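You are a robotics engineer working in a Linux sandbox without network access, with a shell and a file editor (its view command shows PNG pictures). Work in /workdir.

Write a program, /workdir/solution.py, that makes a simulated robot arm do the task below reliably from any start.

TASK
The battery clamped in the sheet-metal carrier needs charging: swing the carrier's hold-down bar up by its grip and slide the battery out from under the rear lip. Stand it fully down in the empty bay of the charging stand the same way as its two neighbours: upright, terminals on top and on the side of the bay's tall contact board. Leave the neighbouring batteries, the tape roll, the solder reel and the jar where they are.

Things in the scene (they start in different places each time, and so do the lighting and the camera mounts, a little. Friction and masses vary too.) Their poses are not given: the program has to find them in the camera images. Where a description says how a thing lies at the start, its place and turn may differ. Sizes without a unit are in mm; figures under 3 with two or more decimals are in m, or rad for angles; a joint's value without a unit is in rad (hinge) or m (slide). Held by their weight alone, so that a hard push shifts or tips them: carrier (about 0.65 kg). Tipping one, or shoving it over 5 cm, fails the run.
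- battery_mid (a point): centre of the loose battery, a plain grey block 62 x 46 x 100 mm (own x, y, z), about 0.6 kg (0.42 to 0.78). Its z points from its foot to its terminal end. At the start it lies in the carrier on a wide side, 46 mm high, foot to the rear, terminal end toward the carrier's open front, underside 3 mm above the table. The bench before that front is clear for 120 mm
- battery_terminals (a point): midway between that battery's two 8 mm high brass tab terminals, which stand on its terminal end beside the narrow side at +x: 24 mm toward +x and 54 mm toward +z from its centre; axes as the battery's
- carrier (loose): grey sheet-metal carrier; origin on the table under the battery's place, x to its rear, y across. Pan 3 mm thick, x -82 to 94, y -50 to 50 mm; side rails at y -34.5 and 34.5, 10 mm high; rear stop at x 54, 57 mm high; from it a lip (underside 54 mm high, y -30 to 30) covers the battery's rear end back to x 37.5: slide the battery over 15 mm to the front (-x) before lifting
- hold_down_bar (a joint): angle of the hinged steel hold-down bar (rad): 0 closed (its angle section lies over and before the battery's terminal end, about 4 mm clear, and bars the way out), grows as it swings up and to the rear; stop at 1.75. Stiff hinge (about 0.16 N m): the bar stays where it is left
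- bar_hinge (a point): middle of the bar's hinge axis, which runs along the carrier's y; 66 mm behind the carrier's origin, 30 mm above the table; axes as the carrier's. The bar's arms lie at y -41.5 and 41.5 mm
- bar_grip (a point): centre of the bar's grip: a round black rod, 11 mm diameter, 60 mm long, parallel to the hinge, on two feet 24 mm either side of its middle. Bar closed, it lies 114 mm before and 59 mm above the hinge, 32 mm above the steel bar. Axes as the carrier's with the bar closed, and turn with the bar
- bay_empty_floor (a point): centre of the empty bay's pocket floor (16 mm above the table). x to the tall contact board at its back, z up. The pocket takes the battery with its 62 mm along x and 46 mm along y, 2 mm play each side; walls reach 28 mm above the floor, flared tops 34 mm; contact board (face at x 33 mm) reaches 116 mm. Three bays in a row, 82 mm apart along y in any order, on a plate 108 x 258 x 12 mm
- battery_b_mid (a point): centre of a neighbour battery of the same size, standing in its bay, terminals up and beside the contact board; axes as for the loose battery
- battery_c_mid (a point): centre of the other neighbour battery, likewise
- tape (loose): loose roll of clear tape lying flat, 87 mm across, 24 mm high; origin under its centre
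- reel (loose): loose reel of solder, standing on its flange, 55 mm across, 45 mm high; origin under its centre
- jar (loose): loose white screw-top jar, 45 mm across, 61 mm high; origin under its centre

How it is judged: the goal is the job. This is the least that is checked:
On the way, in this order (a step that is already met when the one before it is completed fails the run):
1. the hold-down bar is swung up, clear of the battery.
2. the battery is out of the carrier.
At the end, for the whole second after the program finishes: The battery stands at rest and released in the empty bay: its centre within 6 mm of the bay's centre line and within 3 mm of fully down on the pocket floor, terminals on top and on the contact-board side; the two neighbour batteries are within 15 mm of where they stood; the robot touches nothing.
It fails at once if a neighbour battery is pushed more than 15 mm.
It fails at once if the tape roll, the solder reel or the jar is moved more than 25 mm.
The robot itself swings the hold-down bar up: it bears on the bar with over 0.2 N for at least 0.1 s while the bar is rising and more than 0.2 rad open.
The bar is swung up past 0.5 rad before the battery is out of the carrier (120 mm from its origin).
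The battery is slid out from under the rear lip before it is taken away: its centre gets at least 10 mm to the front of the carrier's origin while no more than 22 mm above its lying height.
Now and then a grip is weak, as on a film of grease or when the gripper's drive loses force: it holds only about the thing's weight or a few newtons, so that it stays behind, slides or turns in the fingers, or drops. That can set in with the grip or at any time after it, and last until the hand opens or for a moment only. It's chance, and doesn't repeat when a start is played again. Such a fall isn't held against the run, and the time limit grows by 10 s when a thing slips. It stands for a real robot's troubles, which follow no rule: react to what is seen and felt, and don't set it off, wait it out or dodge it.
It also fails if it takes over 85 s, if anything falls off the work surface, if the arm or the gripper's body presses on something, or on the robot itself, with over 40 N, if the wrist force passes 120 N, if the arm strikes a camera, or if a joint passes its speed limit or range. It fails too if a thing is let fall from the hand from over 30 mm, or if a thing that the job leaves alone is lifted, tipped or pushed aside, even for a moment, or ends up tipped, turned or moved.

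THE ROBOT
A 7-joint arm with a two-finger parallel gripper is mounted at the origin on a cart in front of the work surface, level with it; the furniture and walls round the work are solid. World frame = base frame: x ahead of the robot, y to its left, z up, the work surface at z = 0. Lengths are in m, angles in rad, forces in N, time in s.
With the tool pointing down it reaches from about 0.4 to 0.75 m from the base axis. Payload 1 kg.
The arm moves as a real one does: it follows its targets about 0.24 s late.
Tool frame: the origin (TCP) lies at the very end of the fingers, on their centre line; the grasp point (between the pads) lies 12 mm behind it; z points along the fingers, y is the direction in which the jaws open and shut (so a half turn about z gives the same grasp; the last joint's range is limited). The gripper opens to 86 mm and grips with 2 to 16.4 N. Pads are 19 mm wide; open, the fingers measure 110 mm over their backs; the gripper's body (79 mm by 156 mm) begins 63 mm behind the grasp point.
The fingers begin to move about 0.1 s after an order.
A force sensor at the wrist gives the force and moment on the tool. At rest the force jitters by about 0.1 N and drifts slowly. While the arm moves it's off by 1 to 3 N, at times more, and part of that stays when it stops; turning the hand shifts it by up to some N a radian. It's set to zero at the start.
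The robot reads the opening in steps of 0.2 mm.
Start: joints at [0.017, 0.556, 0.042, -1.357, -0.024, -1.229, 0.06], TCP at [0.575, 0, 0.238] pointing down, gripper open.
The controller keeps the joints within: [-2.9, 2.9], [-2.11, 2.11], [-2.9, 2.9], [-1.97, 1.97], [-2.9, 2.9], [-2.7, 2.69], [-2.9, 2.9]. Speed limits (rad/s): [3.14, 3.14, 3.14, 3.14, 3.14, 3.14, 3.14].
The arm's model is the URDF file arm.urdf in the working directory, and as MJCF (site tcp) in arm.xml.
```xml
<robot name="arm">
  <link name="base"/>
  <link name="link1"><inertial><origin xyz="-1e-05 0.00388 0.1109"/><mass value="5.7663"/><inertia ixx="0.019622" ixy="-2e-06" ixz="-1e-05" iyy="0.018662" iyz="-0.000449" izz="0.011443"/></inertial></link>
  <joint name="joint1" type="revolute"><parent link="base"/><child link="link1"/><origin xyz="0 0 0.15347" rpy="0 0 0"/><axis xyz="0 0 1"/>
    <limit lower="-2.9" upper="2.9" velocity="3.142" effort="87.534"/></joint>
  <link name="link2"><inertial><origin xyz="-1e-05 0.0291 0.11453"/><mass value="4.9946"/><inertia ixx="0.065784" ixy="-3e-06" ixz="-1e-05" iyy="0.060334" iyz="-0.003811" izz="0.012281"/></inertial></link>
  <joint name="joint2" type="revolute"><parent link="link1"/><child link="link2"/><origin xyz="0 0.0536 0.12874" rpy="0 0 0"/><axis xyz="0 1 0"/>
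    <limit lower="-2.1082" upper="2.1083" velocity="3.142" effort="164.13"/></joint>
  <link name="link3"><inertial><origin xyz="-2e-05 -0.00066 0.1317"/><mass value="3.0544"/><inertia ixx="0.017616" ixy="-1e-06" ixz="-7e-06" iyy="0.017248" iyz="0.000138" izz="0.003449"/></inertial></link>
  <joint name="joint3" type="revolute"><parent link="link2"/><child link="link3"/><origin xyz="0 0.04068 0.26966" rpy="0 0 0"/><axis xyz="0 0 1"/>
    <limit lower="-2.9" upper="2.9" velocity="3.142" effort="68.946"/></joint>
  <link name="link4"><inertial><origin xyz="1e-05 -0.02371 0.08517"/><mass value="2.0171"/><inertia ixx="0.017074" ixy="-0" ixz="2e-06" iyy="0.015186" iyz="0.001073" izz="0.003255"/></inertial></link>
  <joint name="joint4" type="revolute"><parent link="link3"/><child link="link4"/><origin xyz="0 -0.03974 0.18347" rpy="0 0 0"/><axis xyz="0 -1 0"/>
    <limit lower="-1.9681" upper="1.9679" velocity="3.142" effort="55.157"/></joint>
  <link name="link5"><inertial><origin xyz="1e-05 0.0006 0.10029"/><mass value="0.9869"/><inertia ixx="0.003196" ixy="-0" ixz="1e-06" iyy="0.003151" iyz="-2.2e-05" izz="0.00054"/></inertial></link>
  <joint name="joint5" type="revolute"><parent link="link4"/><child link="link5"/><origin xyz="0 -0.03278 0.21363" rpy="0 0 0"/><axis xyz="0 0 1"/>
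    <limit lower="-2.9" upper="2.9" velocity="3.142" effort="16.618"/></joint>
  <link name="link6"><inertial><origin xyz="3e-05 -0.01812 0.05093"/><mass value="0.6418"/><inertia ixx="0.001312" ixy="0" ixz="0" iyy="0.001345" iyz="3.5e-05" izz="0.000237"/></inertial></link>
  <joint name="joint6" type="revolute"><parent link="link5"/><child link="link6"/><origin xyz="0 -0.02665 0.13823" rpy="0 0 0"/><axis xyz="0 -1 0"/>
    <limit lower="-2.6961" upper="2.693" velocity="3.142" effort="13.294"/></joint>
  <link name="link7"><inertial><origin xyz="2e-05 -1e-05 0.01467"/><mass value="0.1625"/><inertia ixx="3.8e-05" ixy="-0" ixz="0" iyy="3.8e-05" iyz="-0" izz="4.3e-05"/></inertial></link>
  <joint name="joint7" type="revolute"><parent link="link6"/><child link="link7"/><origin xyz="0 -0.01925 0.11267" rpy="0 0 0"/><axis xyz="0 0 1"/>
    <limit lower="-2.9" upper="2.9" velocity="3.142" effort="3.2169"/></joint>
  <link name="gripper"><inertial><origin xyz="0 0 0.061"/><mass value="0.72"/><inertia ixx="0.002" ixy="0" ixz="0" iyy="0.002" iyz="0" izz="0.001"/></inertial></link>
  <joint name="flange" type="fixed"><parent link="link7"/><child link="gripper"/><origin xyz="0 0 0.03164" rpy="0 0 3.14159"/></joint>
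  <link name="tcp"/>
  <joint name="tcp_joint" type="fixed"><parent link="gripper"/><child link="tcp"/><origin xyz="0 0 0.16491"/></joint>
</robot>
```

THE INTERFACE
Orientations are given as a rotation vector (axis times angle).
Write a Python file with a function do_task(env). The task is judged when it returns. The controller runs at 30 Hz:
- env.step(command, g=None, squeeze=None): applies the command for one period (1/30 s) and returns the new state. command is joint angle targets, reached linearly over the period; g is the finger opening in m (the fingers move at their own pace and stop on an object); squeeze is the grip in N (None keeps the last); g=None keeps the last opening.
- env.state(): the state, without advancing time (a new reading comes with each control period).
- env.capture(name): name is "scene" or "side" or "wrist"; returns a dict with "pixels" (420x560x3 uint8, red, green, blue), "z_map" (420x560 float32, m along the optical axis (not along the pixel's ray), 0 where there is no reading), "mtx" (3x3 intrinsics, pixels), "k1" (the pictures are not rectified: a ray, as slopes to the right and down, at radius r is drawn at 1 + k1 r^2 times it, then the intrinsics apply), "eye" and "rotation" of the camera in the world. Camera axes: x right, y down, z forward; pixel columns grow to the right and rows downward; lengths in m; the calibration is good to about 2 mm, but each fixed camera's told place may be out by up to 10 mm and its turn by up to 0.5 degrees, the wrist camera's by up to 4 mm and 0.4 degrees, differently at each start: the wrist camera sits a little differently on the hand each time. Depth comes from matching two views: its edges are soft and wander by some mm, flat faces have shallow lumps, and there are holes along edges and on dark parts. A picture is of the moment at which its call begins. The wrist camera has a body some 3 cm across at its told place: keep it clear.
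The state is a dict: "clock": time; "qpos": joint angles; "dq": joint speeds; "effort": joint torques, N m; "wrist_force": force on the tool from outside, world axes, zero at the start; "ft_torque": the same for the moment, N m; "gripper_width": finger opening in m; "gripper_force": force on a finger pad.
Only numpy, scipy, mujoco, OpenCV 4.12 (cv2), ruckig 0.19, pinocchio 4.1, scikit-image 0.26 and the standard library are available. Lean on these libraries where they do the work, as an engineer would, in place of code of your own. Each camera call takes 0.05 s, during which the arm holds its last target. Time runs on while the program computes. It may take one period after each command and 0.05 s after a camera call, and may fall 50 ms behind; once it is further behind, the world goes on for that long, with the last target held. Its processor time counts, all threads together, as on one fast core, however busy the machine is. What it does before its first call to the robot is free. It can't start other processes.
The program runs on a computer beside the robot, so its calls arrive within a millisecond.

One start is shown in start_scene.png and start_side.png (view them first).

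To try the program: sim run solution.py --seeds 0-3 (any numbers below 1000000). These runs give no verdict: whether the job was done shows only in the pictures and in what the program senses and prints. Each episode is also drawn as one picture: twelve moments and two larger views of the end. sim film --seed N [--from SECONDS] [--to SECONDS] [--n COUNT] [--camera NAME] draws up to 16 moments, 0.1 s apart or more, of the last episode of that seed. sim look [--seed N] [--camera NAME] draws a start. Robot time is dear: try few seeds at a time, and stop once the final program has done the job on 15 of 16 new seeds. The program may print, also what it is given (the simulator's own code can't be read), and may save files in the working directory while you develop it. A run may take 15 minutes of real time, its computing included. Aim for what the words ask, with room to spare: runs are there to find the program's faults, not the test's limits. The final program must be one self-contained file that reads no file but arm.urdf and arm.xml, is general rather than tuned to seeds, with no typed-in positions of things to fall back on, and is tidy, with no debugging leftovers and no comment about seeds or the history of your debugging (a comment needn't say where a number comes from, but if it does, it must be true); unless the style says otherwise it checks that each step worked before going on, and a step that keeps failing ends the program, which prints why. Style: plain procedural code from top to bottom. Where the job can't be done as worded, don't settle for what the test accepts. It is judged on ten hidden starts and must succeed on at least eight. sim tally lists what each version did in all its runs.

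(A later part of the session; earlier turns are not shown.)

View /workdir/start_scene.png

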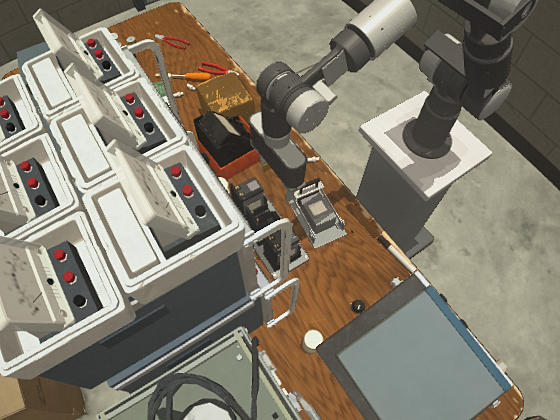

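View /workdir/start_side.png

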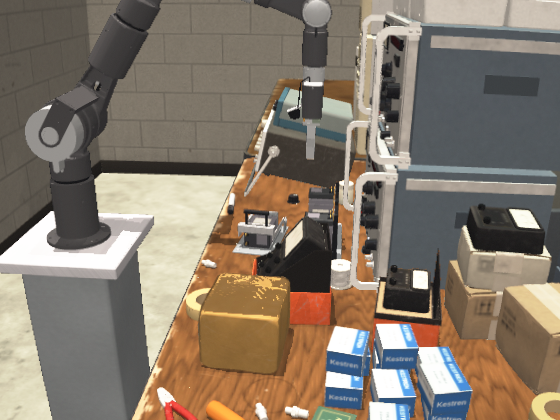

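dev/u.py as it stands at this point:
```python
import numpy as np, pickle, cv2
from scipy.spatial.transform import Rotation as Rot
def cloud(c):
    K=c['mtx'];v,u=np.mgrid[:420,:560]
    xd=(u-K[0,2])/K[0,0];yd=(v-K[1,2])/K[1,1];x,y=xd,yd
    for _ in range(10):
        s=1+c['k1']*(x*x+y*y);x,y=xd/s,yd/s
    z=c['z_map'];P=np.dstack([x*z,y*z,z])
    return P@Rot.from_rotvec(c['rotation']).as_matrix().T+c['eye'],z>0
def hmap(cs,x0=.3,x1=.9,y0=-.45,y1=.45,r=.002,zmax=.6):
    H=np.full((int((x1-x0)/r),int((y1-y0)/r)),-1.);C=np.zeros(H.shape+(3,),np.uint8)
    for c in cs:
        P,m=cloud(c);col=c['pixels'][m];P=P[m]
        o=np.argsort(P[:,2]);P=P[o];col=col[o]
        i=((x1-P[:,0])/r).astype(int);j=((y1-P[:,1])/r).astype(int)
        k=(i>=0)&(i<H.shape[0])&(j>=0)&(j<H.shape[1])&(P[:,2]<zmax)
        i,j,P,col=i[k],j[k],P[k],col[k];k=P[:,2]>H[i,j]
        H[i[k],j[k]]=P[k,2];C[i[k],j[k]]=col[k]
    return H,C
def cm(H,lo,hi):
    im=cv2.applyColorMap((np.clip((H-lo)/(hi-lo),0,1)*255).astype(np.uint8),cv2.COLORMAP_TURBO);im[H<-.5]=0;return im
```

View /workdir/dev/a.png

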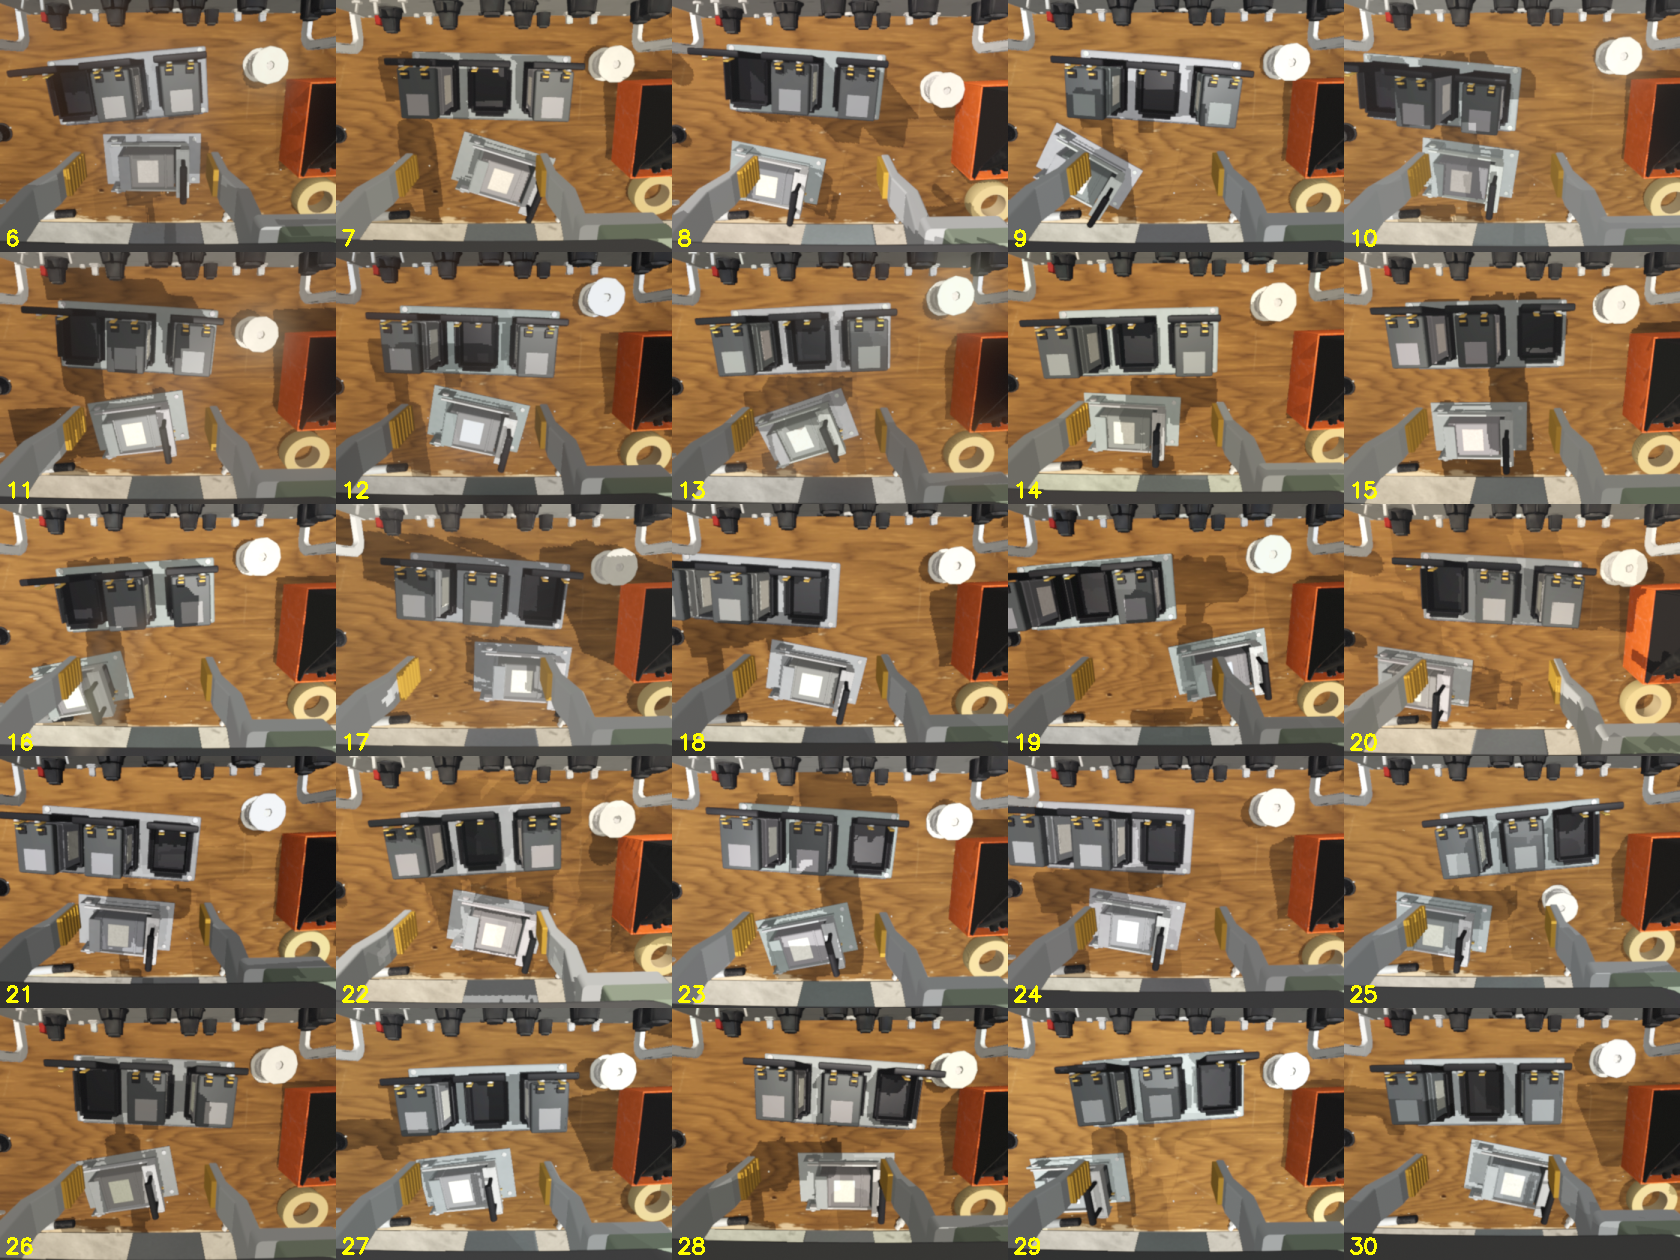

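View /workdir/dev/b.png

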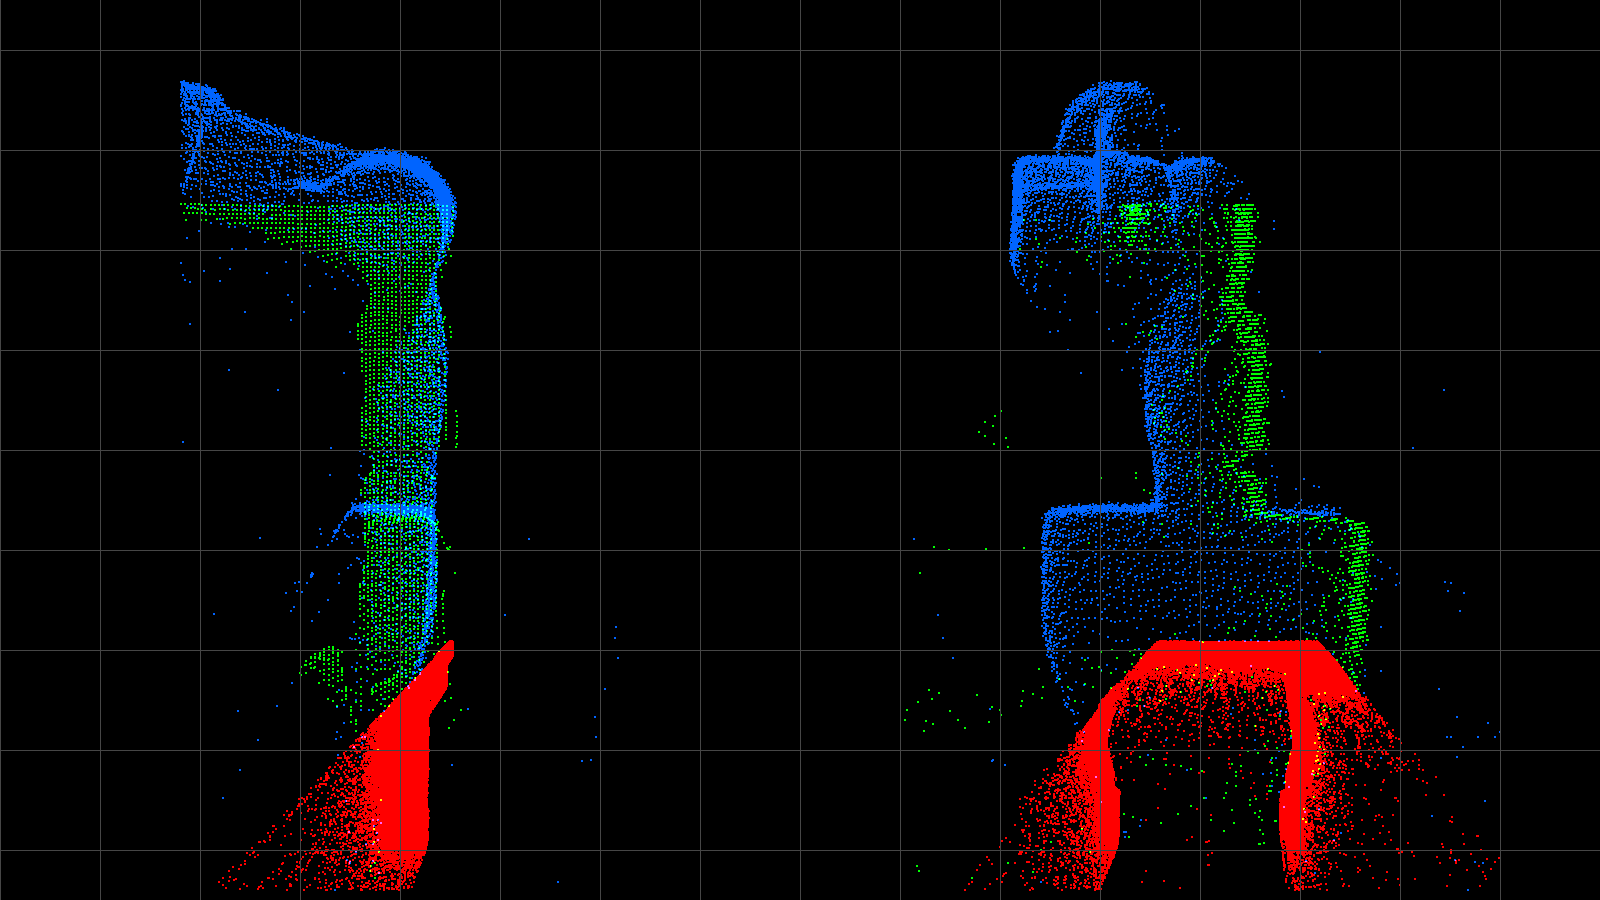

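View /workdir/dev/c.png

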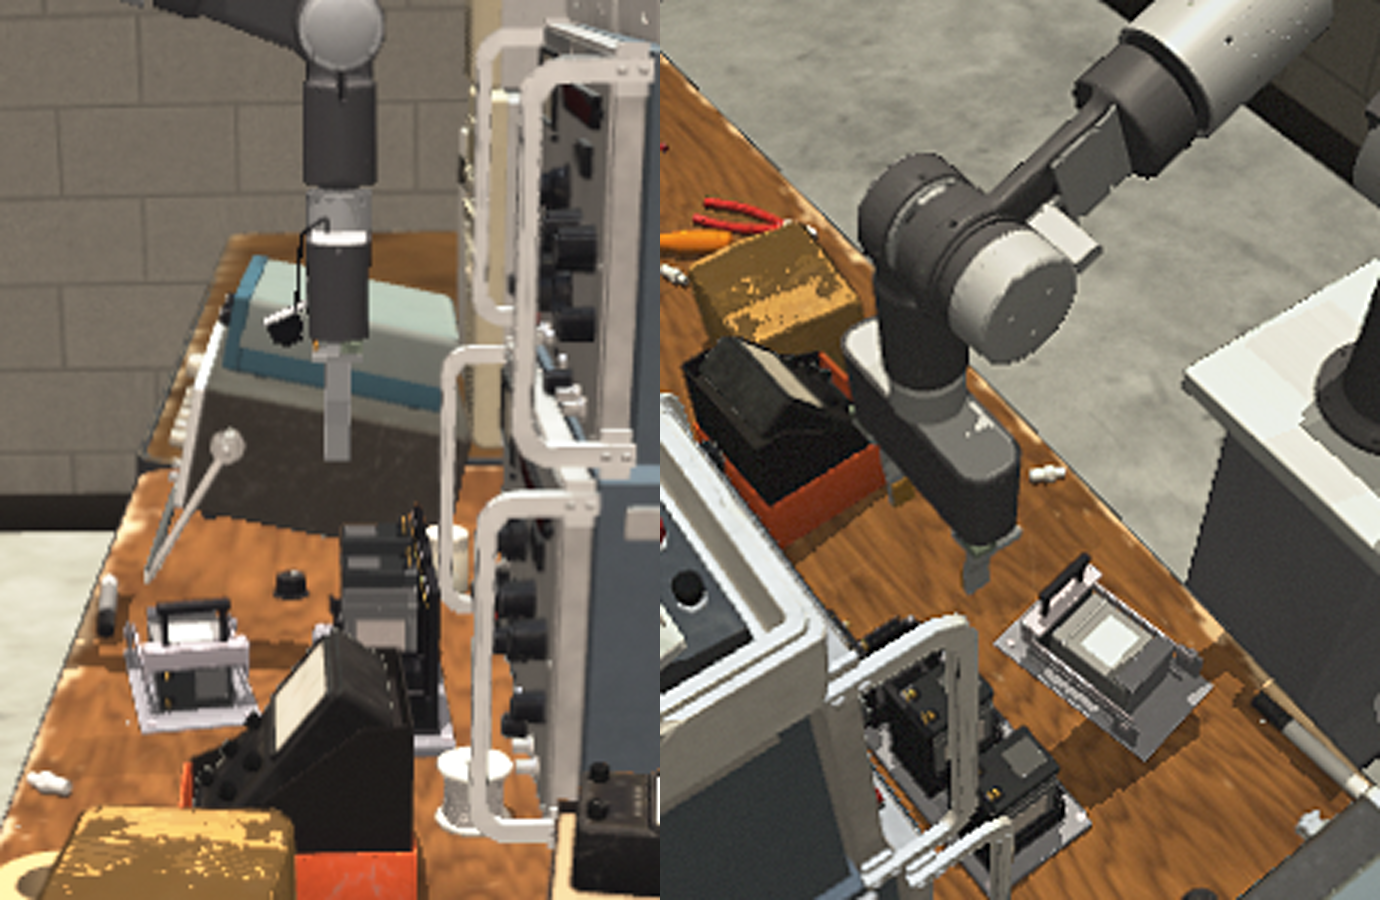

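```bash
cd /workdir; cat > dev/ex1.py <<'E'
import numpy as np, pickle, mujoco
from scipy.spatial.transform import Rotation as Rot
M=mujoco.MjModel.from_xml_path('/workdir/arm.xml');D=mujoco.MjData(M)
HOME=np.array([0,.6,0,-1.4,0,-1.1,0])
def fk(q):
    D.qpos[:]=q;mujoco.mj_kinematics(M,D);return D.site_xpos[0].copy(),D.site_xmat[0].reshape(3,3).copy()
def ik(p,R,q):
    q=q.copy();J=np.zeros((6,7))
    for i in range(150):
        a,B=fk(q);mujoco.mj_comPos(M,D);mujoco.mj_jacSite(M,D,J[:3],J[3:],0)
        e=np.r_[p-a,Rot.from_matrix(R@B.T).as_rotvec()]
        Ji=J.T@np.linalg.inv(J@J.T+1e-5*np.eye(6));g=np.zeros(7);g[2]=-.1*q[2];g[3]=3*max(0,-1.85-q[3])
        d=Ji@e+(g-Ji@J@g)*(i<140);q+=d*min(1,.2/abs(d).max())
    return q
def do_task(env):
    log=[];caps=[];q=np.array([0.017, 0.556, 0.042, -1.357, -0.024, -1.229, 0.06])
    def st(c,**k):
        s=env.step(c,**k);log.append((c.copy(),s))
    def cap():
        c=env.capture('wrist');c['q']=env.state()['qpos'];caps.append(c)
    for i in range(30):st(q)
    cap()
    for eye,yaw,tilt in (((.60,.05,.35),0,15),((.47,.07,.33),0,5),((.52,.05,.36),0,0),((.52,.05,.36),-90,15),((.52,.05,.36),90,15),((.52,.05,.36),150,15)):
        R=Rot.from_euler('ZYX',[yaw,-tilt,180],degrees=True).as_matrix()
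        q1=ik(np.array(eye)-R@[.067,.019,-.139],R,q);T=max(1.2,abs(q1-q).max()*1.875/2)
        n=int(T*30)
        for i in range(1,n+1):
            s=i/n;st(q+(q1-q)*(10*s**3-15*s**4+6*s**5))
        q=q1
        for i in range(30):st(q)
        cap();print(q.round(2))
    for i in range(40):st(q,g=0.0,squeeze=10)
    cap()
    for i in range(40):st(q,g=0.086)
    pickle.dump((log,caps),open('/workdir/dev/ex_%d.pkl'%int(env.capture('scene')['eye'][0]*1e6),'wb'))
E
sim run dev/ex1.py --seeds 0-2; cd dev; mv ex_849032.pkl e0.pkl; mv ex_866933.pkl e1.pkl; mv ex_843085.pkl e2.pkl
cat > t2.py <<'E'
from u import *
from ex1 import fk
np.set_printoptions(suppress=True,linewidth=200,precision=2)
log,caps=pickle.load(open('e1.pkl','rb'))
for i in list(range(0,170,5))+list(range(170,len(log)-80,15)):
    c,s=log[i];print(i,round(s['clock'],2),(fk(s['qpos'])[0]-fk(c)[0])*1e3,(fk(s['qpos'])[0]-fk(log[max(0,i-7)][0])[0])*1e3,(s['qpos']-log[max(0,i-7)][0])*1e3,s['wrist_force'])
print([round(s['gripper_width']*1e3) for c,s in log[-80:]],[round(s['gripper_force'],1) for c,s in log[-80:]])
for c in caps:
    p,R=fk(c['q']);print(R.T@(c['eye']-p)*1e3,np.degrees(Rot.from_matrix(R.T@Rot.from_rotvec(c['rotation']).as_matrix()).as_rotvec()))
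f=lambda a:cv2.resize(a,None,fx=1.6,fy=1.6,interpolation=cv2.INTER_CUBIC)
w=[]
for c in (caps[1],caps[2],caps[4]):
    P,m=cloud(c);w.append(np.hstack([f(c['pixels'][...,::-1]),f(cm(np.where(m,P[...,2],-1),-.01,.14))]))
cv2.imwrite('a.png',np.vstack(w))
cv2.imwrite('b.png',np.vstack([np.hstack([cv2.resize(pickle.load(open(f's{i}.pkl','rb'))['side']['pixels'][170:280,200:320,::-1],None,fx=4,fy=4) for i in r]) for r in ((0,1,2),(3,4,5))]))
E
python3 t2.py
```

View /workdir/dev/a.png

View /workdir/dev/b.png

```text
seed 0: ran (21.42 s)
  peaks (forces smoothed over 0.04 s; joint_speed as a share of its limit): {'wrist_N': 1.19, 'joint_speed': 0.63}
  printed:
    [ 0.19  0.46 -0.   -1.7  -0.07 -0.73  0.24]
    [ 0.55  0.38 -0.34 -1.89  0.14 -0.81  0.15]
    [ 0.2   0.35 -0.   -1.75  0.   -1.04  0.2 ]
    [ 0.33  0.57 -0.   -1.49 -0.27 -1.18  2.01]
    [-0.07  0.46  0.   -1.61  0.29 -1.11 -1.78]
    [ 0.    0.66  0.   -1.28  0.13 -1.43 -2.65]
seed 1: ran (21.42 s)
  peaks (forces smoothed over 0.04 s; joint_speed as a share of its limit): {'wrist_N': 1.19, 'joint_speed': 0.63}
  printed:
    [ 0.19  0.46 -0.   -1.7  -0.07 -0.73  0.24]
    [ 0.55  0.38 -0.34 -1.89  0.14 -0.81  0.15]
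    [ 0.2   0.35 -0.   -1.75  0.   -1.04  0.2 ]
    [ 0.33  0.57 -0.   -1.49 -0.27 -1.18  2.01]
    [-0.07  0.46  0.   -1.61  0.29 -1.11 -1.78]
    [ 0.    0.66  0.   -1.28  0.13 -1.43 -2.65]
seed 2: ran (21.42 s)
  peaks (forces smoothed over 0.04 s; joint_speed as a share of its limit): {'wrist_N': 1.19, 'joint_speed': 0.63}
  printed:
    [ 0.19  0.46 -0.   -1.7  -0.07 -0.73  0.24]
    [ 0.55  0.38 -0.34 -1.89  0.14 -0.81  0.15]
    [ 0.2   0.35 -0.   -1.75  0.   -1.04  0.2 ]
    [ 0.33  0.57 -0.   -1.49 -0.27 -1.18  2.01]
    [-0.07  0.46  0.   -1.61  0.29 -1.11 -1.78]
    [ 0.    0.66  0.   -1.28  0.13 -1.43 -2.65]
seed 0 drawn, picture: /workdir/pics/film_9_0.png
seed 1 drawn, picture: /workdir/pics/film_9_1.png
seed 2 drawn, picture: /workdir/pics/film_9_2.png
3 run
0 0.03 [-1.    1.32 -6.6 ] [-1.    1.32 -6.6 ] [-0.48 10.5   1.71 -1.11  2.57 -0.26  0.29] [-0.08 -0.34  0.25]
5 0.2 [-0.84  1.4  -6.38] [-0.84  1.4  -6.38] [-0.37 10.36  1.72 -0.68  2.61 -0.36  0.3 ] [-0.03  0.08  0.17]
10 0.37 [-0.75  1.38 -6.26] [-0.75  1.38 -6.26] [-0.37 10.24  1.7  -0.53  2.56 -0.3   0.31] [0.11 0.05 0.26]
15 0.53 [-0.3   1.12 -3.07] [-0.3   1.12 -3.07] [-0.36  4.99  1.58 -0.13  1.83 -0.28  0.28] [-0.5   0.68  1.07]
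20 0.7 [-0.22  0.72 -1.13] [-0.22  0.72 -1.13] [-0.47  1.58  1.51 -0.32  0.77 -0.37  0.29] [0.32 0.03 0.23]
25 0.87 [-0.12  0.69 -0.46] [-0.12  0.69 -0.46] [-0.4   0.45  1.59 -0.27  0.42 -0.32  0.3 ] [0.14 0.02 0.38]
30 1.08 [-0.21 -0.19 -0.16] [-0.21 -0.18 -0.17] [-0.58  0.09  0.21 -0.29  0.22 -0.3   0.3 ] [-0.05  0.    0.71]
35 1.25 [-0.64 -2.4   1.75] [-0.26 -0.02 -0.09] [-0.33 -0.09  0.17 -0.36  0.31 -0.35  0.3 ] [0.18 0.   0.65]
40 1.42 [  2.02 -10.68   9.35] [3.43 0.02 1.38] [ 1.62 -2.   -1.26  0.14 -1.65 10.77  1.96] [ 1.13 -0.41  1.17]
45 1.58 [  0.73 -18.19  12.97] [ 1.93  1.71 -0.59] [ 4.79 -3.06 -1.56 -7.95 -1.69 17.26  5.1 ] [-0.33  0.9  -0.3 ]
50 1.75 [  2.78 -22.73  14.57] [1.78 1.7  0.15] [ 4.27 -2.96 -1.25 -5.94 -1.42 14.24  4.11] [-0.56  0.36  0.26]
55 1.92 [  4.56 -20.72  12.13] [1.34 1.14 1.25] [ 1.72 -1.57 -0.03  0.48 -0.2   3.54  0.49] [0.08 0.15 2.09]
60 2.08 [  4.18 -13.26   7.96] [1.14 0.02 2.25] [-1.6   0.01  1.16  8.01  1.12 -9.06 -3.81] [0.66 1.09 0.94]
65 2.25 [ 2.23 -4.62  4.27] [ 1.2  -0.81  2.76] [ -3.69   0.93   1.79  12.69   1.86 -16.87  -6.51] [0.5  0.46 0.52]
70 2.42 [ 1.04 -1.12  1.94] [ 1.01 -1.01  1.89] [ -3.11   0.86   1.03   9.18   1.13 -11.98  -4.46] [-0.56 -0.25  1.28]
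75 2.58 [ 0.52 -0.52  0.67] [ 0.52 -0.52  0.67] [-1.2   0.3   0.16  3.04  0.25 -3.39 -1.34] [-0.61  0.36  1.08]
80 2.75 [ 0.26 -0.31  0.23] [ 0.26 -0.31  0.23] [-0.59  0.15 -0.01  1.02  0.02 -0.91 -0.39] [-0.56 -0.03  1.19]
85 2.92 [ 0.11 -0.13  0.07] [ 0.11 -0.13  0.07] [-0.25  0.08 -0.01  0.36  0.02 -0.26 -0.14] [-0.67  0.13  1.1 ]
90 3.08 [ 0.04 -0.06  0.02] [ 0.04 -0.06  0.02] [-0.11  0.03  0.    0.12 -0.01 -0.07 -0.04] [-0.55 -0.02  0.99]
95 3.25 [ 0.02 -0.02  0.01] [ 0.02 -0.02  0.01] [-0.02  0.02 -0.02  0.05  0.01 -0.02 -0.03] [-0.49  0.18  0.98]
100 3.47 [ 3.33 -0.72  0.48] [-0.03  0.01 -0.01] [ 0.12 -0.   -0.08 -0.06 -0.06  0.01 -0.  ] [-0.57  0.03  1.14]
105 3.63 [18.83 -4.7   2.72] [-1.47 -0.59 -0.04] [ 5.26 -1.   -5.69 -2.82 -0.93  0.65  0.33] [ 0.2  -0.25  0.26]
110 3.8 [37.87 -6.85  4.29] [-4.42  0.46 -0.5 ] [ 11.6   -2.51 -11.46  -6.3    5.26  -0.85  -1.66] [ 1.08 -0.38  1.24]
115 3.97 [50.57 -6.61  4.46] [-4.27  0.75 -0.17] [ 11.65  -2.84 -10.68  -6.08   5.18  -0.83  -1.64] [-1.12  0.58 -2.35]
120 4.13 [49.68 -4.34  3.52] [-1.64  0.77  0.43] [ 6.11 -2.21 -4.41 -2.88  1.5   0.57  0.  ] [0.2  0.94 1.31]
125 4.3 [35.51 -1.93  2.5 ] [1.87 0.65 0.96] [-1.64 -1.28  3.57  1.42 -3.59  2.44  2.23] [1.22 0.3  0.57]
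130 4.47 [16.17 -0.24  1.72] [4.41 0.53 1.26] [-7.43 -0.61  9.19  4.59 -7.22  3.76  3.65] [-0.11  0.32  0.67]
135 4.63 [4.87 0.15 0.82] [4.09 0.2  0.79] [-7.64  0.48  8.29  4.68 -6.04  3.    2.81] [1.03 0.09 0.89]
140 4.8 [ 1.54 -0.04  0.27] [ 1.54 -0.04  0.27] [-2.66  0.34  2.58  1.74 -2.03  1.27  0.97] [0.03 0.15 1.08]
145 4.97 [ 0.55 -0.14  0.06] [ 0.55 -0.14  0.06] [-1.04  0.23  0.69  0.59 -0.59  0.53  0.29] [-0.08 -0.27  0.89]
150 5.13 [ 0.23 -0.12  0.02] [ 0.23 -0.12  0.02] [-0.49  0.1   0.17  0.22 -0.17  0.24  0.13] [0.27 0.09 0.98]
155 5.3 [ 0.08 -0.06  0.  ] [ 0.08 -0.06  0.  ] [-0.2   0.06  0.05  0.09 -0.07  0.06  0.06] [ 0.1  -0.07  0.95]
160 5.47 [ 0.05 -0.01  0.01] [ 0.05 -0.01  0.01] [-0.06  0.02  0.02  0.07 -0.03  0.04  0.03] [-0.02  0.12  1.  ]
165 5.68 [-0.38  0.05 -0.26] [ 0.01 -0.   -0.  ] [-0.02  0.01  0.01  0.01 -0.01  0.02  0.01] [0.06 0.01 0.92]
170 5.85 [-4.44  0.49 -2.43] [-0.92 -0.13  0.01] [-0.02 -0.34 -0.17 -0.17  0.44 -2.77 -0.07] [-0.03  0.5   0.81]
185 6.35 [-14.39   7.33 -13.57] [-1.17 -0.78 -0.43] [-4.75 -0.1   3.77 -0.72 -0.74 -4.05 -0.37] [-0.67  0.06 -0.07]
200 6.85 [-2.23  0.81 -2.38] [-1.78  0.4  -1.83] [  9.4    1.03 -10.6   -5.35   4.71   6.72  -2.3 ] [0.22 0.43 0.18]
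215 7.35 [-0.17  0.11 -0.11] [-0.17  0.11 -0.11] [ 0.51  0.03 -0.31 -0.32  0.19  0.12 -0.11] [-0.06 -0.2   0.59]
230 7.9 [-0.17  0.    0.02] [-0.01  0.   -0.01] [ 0.02  0.   -0.01 -0.02 -0.    0.01  0.02] [ 0.1  -0.04  0.6 ]
245 8.4 [-12.7   -2.98   5.9 ] [ 2.2  -2.34  3.61] [-3.   -4.19  0.01  4.73 -5.04 -2.99 36.46] [ 0.2  -0.45  1.42]
260 8.9 [-19.71  -5.29   6.39] [ 1.39 -2.27  3.35] [-5.12 -5.73  0.55  1.5  -0.93 -0.45 11.99] [-4.06 -1.38 -1.26]
275 9.4 [-4.18 -2.85  3.17] [-0.43 -2.02  2.66] [ -7.33  -8.66   1.13  -4.     5.55   3.19 -29.44] [-5.09  1.65  0.19]
290 9.9 [ 0.08 -0.09  0.49] [ 0.08 -0.09  0.49] [-1.52 -1.45  1.09 -0.36  0.6   0.36 -1.93] [-5.05  1.28  1.07]
305 10.4 [ 0.    0.62 -0.09] [ 0.    0.62 -0.09] [ 0.09 -0.05  1.09  0.01  0.03  0.02 -0.01] [-4.83  1.54  1.11]
320 10.95 [1.05 1.98 0.44] [ 0.1   0.76 -0.05] [ 0.75  0.18  1.07  0.19 -0.92 -0.11 -4.99] [-4.57  1.76  1.6 ]
335 11.45 [5.78 7.25 0.52] [ 1.62  2.11 -1.39] [  2.05   6.25   1.02   6.79   0.01  -2.6  -19.11] [-3.94  0.33  0.86]
350 11.95 [ 7.6   8.79 -0.29] [ 1.55  1.67 -2.1 ] [  1.98   7.8    0.65   6.79  -0.22  -2.81 -20.01] [-1.44 -0.61  2.38]
365 12.45 [ 6.39  7.28 -2.01] [ 1.75  1.03 -1.76] [  2.66   7.67   0.02   7.07  -2.14  -3.14 -11.55] [0.65 0.15 1.33]
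380 12.95 [ 3.56  4.84 -3.61] [ 1.79  0.38 -1.58] [ 3.7   7.64 -0.64  7.45 -4.67 -3.47  1.18] [2.74 2.41 1.86]
395 13.45 [ 1.85  2.31 -3.24] [ 1.66 -0.01 -1.58] [ 4.64  7.61 -1.09  7.72 -6.67 -3.72 11.77] [0.86 2.21 0.96]
410 13.95 [ 1.64  0.21 -1.82] [ 1.65 -0.11 -1.57] [ 4.61  7.42 -1.24  7.62 -6.59 -3.4  12.31] [0.67 4.46 0.73]
425 14.45 [ 0.03 -0.65  0.  ] [ 0.03 -0.65  0.  ] [ 0.25  0.37 -1.28  0.6  -0.63 -0.38  0.74] [0.6  4.42 1.01]
440 14.95 [-0.08 -0.63  0.04] [-0.08 -0.63  0.04] [-0.04 -0.01 -1.27  0.05 -0.05 -0.05 -0.01] [0.97 4.29 0.96]
455 15.5 [-8.43 -0.7   1.89] [-1.32 -0.26  1.74] [ -1.23  -2.44  -0.07   1.33   0.05  -7.1  -22.79] [0.84 4.61 0.98]
470 16.0 [-10.43   0.24   1.52] [-0.96 -1.16  1.7 ] [-5.24 -5.69  0.95 -4.45  3.7   1.36 -4.68] [0.46 4.04 1.67]
485 16.5 [-1.2  -0.72  0.8 ] [-1.19 -0.72  0.8 ] [ -5.92  -7.52   1.49 -10.     5.81   7.93  15.19] [-1.88  5.68  0.89]
500 17.0 [ 0.02  0.79 -0.05] [ 0.02  0.79 -0.05] [-0.08 -0.31  1.55 -0.45  0.37  0.32  0.16] [-1.82  6.02  1.31]
[86, 86, 86, 83, 79, 74, 69, 63, 57, 51, 45, 39, 33, 27, 21, 15, 9, 4, 2, 1, 1, 1, 1, 1, 1, 1, 1, 1, 1, 1, 1, 1, 1, 1, 1, 1, 1, 1, 1, 1, 1, 1, 1, 3, 7, 12, 17, 23, 29, 35, 41, 47, 53, 59, 65, 71, 78, 82, 84, 85, 85, 85, 85, 85, 86, 86, 86, 86, 86, 86, 86, 86, 86, 86, 86, 86, 86, 86, 86, 86] [0.0, 0.0, 0.0, 0.0, 0.0, 0.0, 0.0, 0.0, 0.0, 0.0, 0.0, 0.0, 0.0, 0.0, 0.0, 0.0, 0.0, 0.0, 0.0, 0.0, 0.0, 0.0, 0.0, 0.0, 0.0, 0.0, 0.0, 0.0, 0.0, 0.0, 0.0, 0.0, 0.0, 0.0, 0.0, 0.0, 0.0, 0.0, 0.0, 0.0, 0.0, 0.0, 0.0, 0.0, 0.0, 0.0, 0.0, 0.0, 0.0, 0.0, 0.0, 0.0, 0.0, 0.0, 0.0, 0.0, 0.0, 0.0, 0.0, 0.0, 0.0, 0.0, 0.0, 0.0, 0.0, 0.0, 0.0, 0.0, 0.0, 0.0, 0.0, 0.0, 0.0, 0.0, 0.0, 0.0, 0.0, 0.0, 0.0, 0.0]
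[  66.68   18.72 -145.1 ] [-11.39 -11.44  89.37]
[  66.65   19.13 -145.22] [-11.4  -11.42  89.41]
[  66.65   19.13 -145.21] [-11.4  -11.42  89.41]
[  66.63   19.11 -145.21] [-11.4  -11.42  89.41]
[  66.64   19.11 -145.2 ] [-11.4  -11.42  89.41]
[  66.64   19.11 -145.21] [-11.4  -11.42  89.41]
[  66.64   19.1  -145.21] [-11.4  -11.42  89.41]
[  66.62   19.07 -145.22] [-11.4  -11.42  89.41]
```

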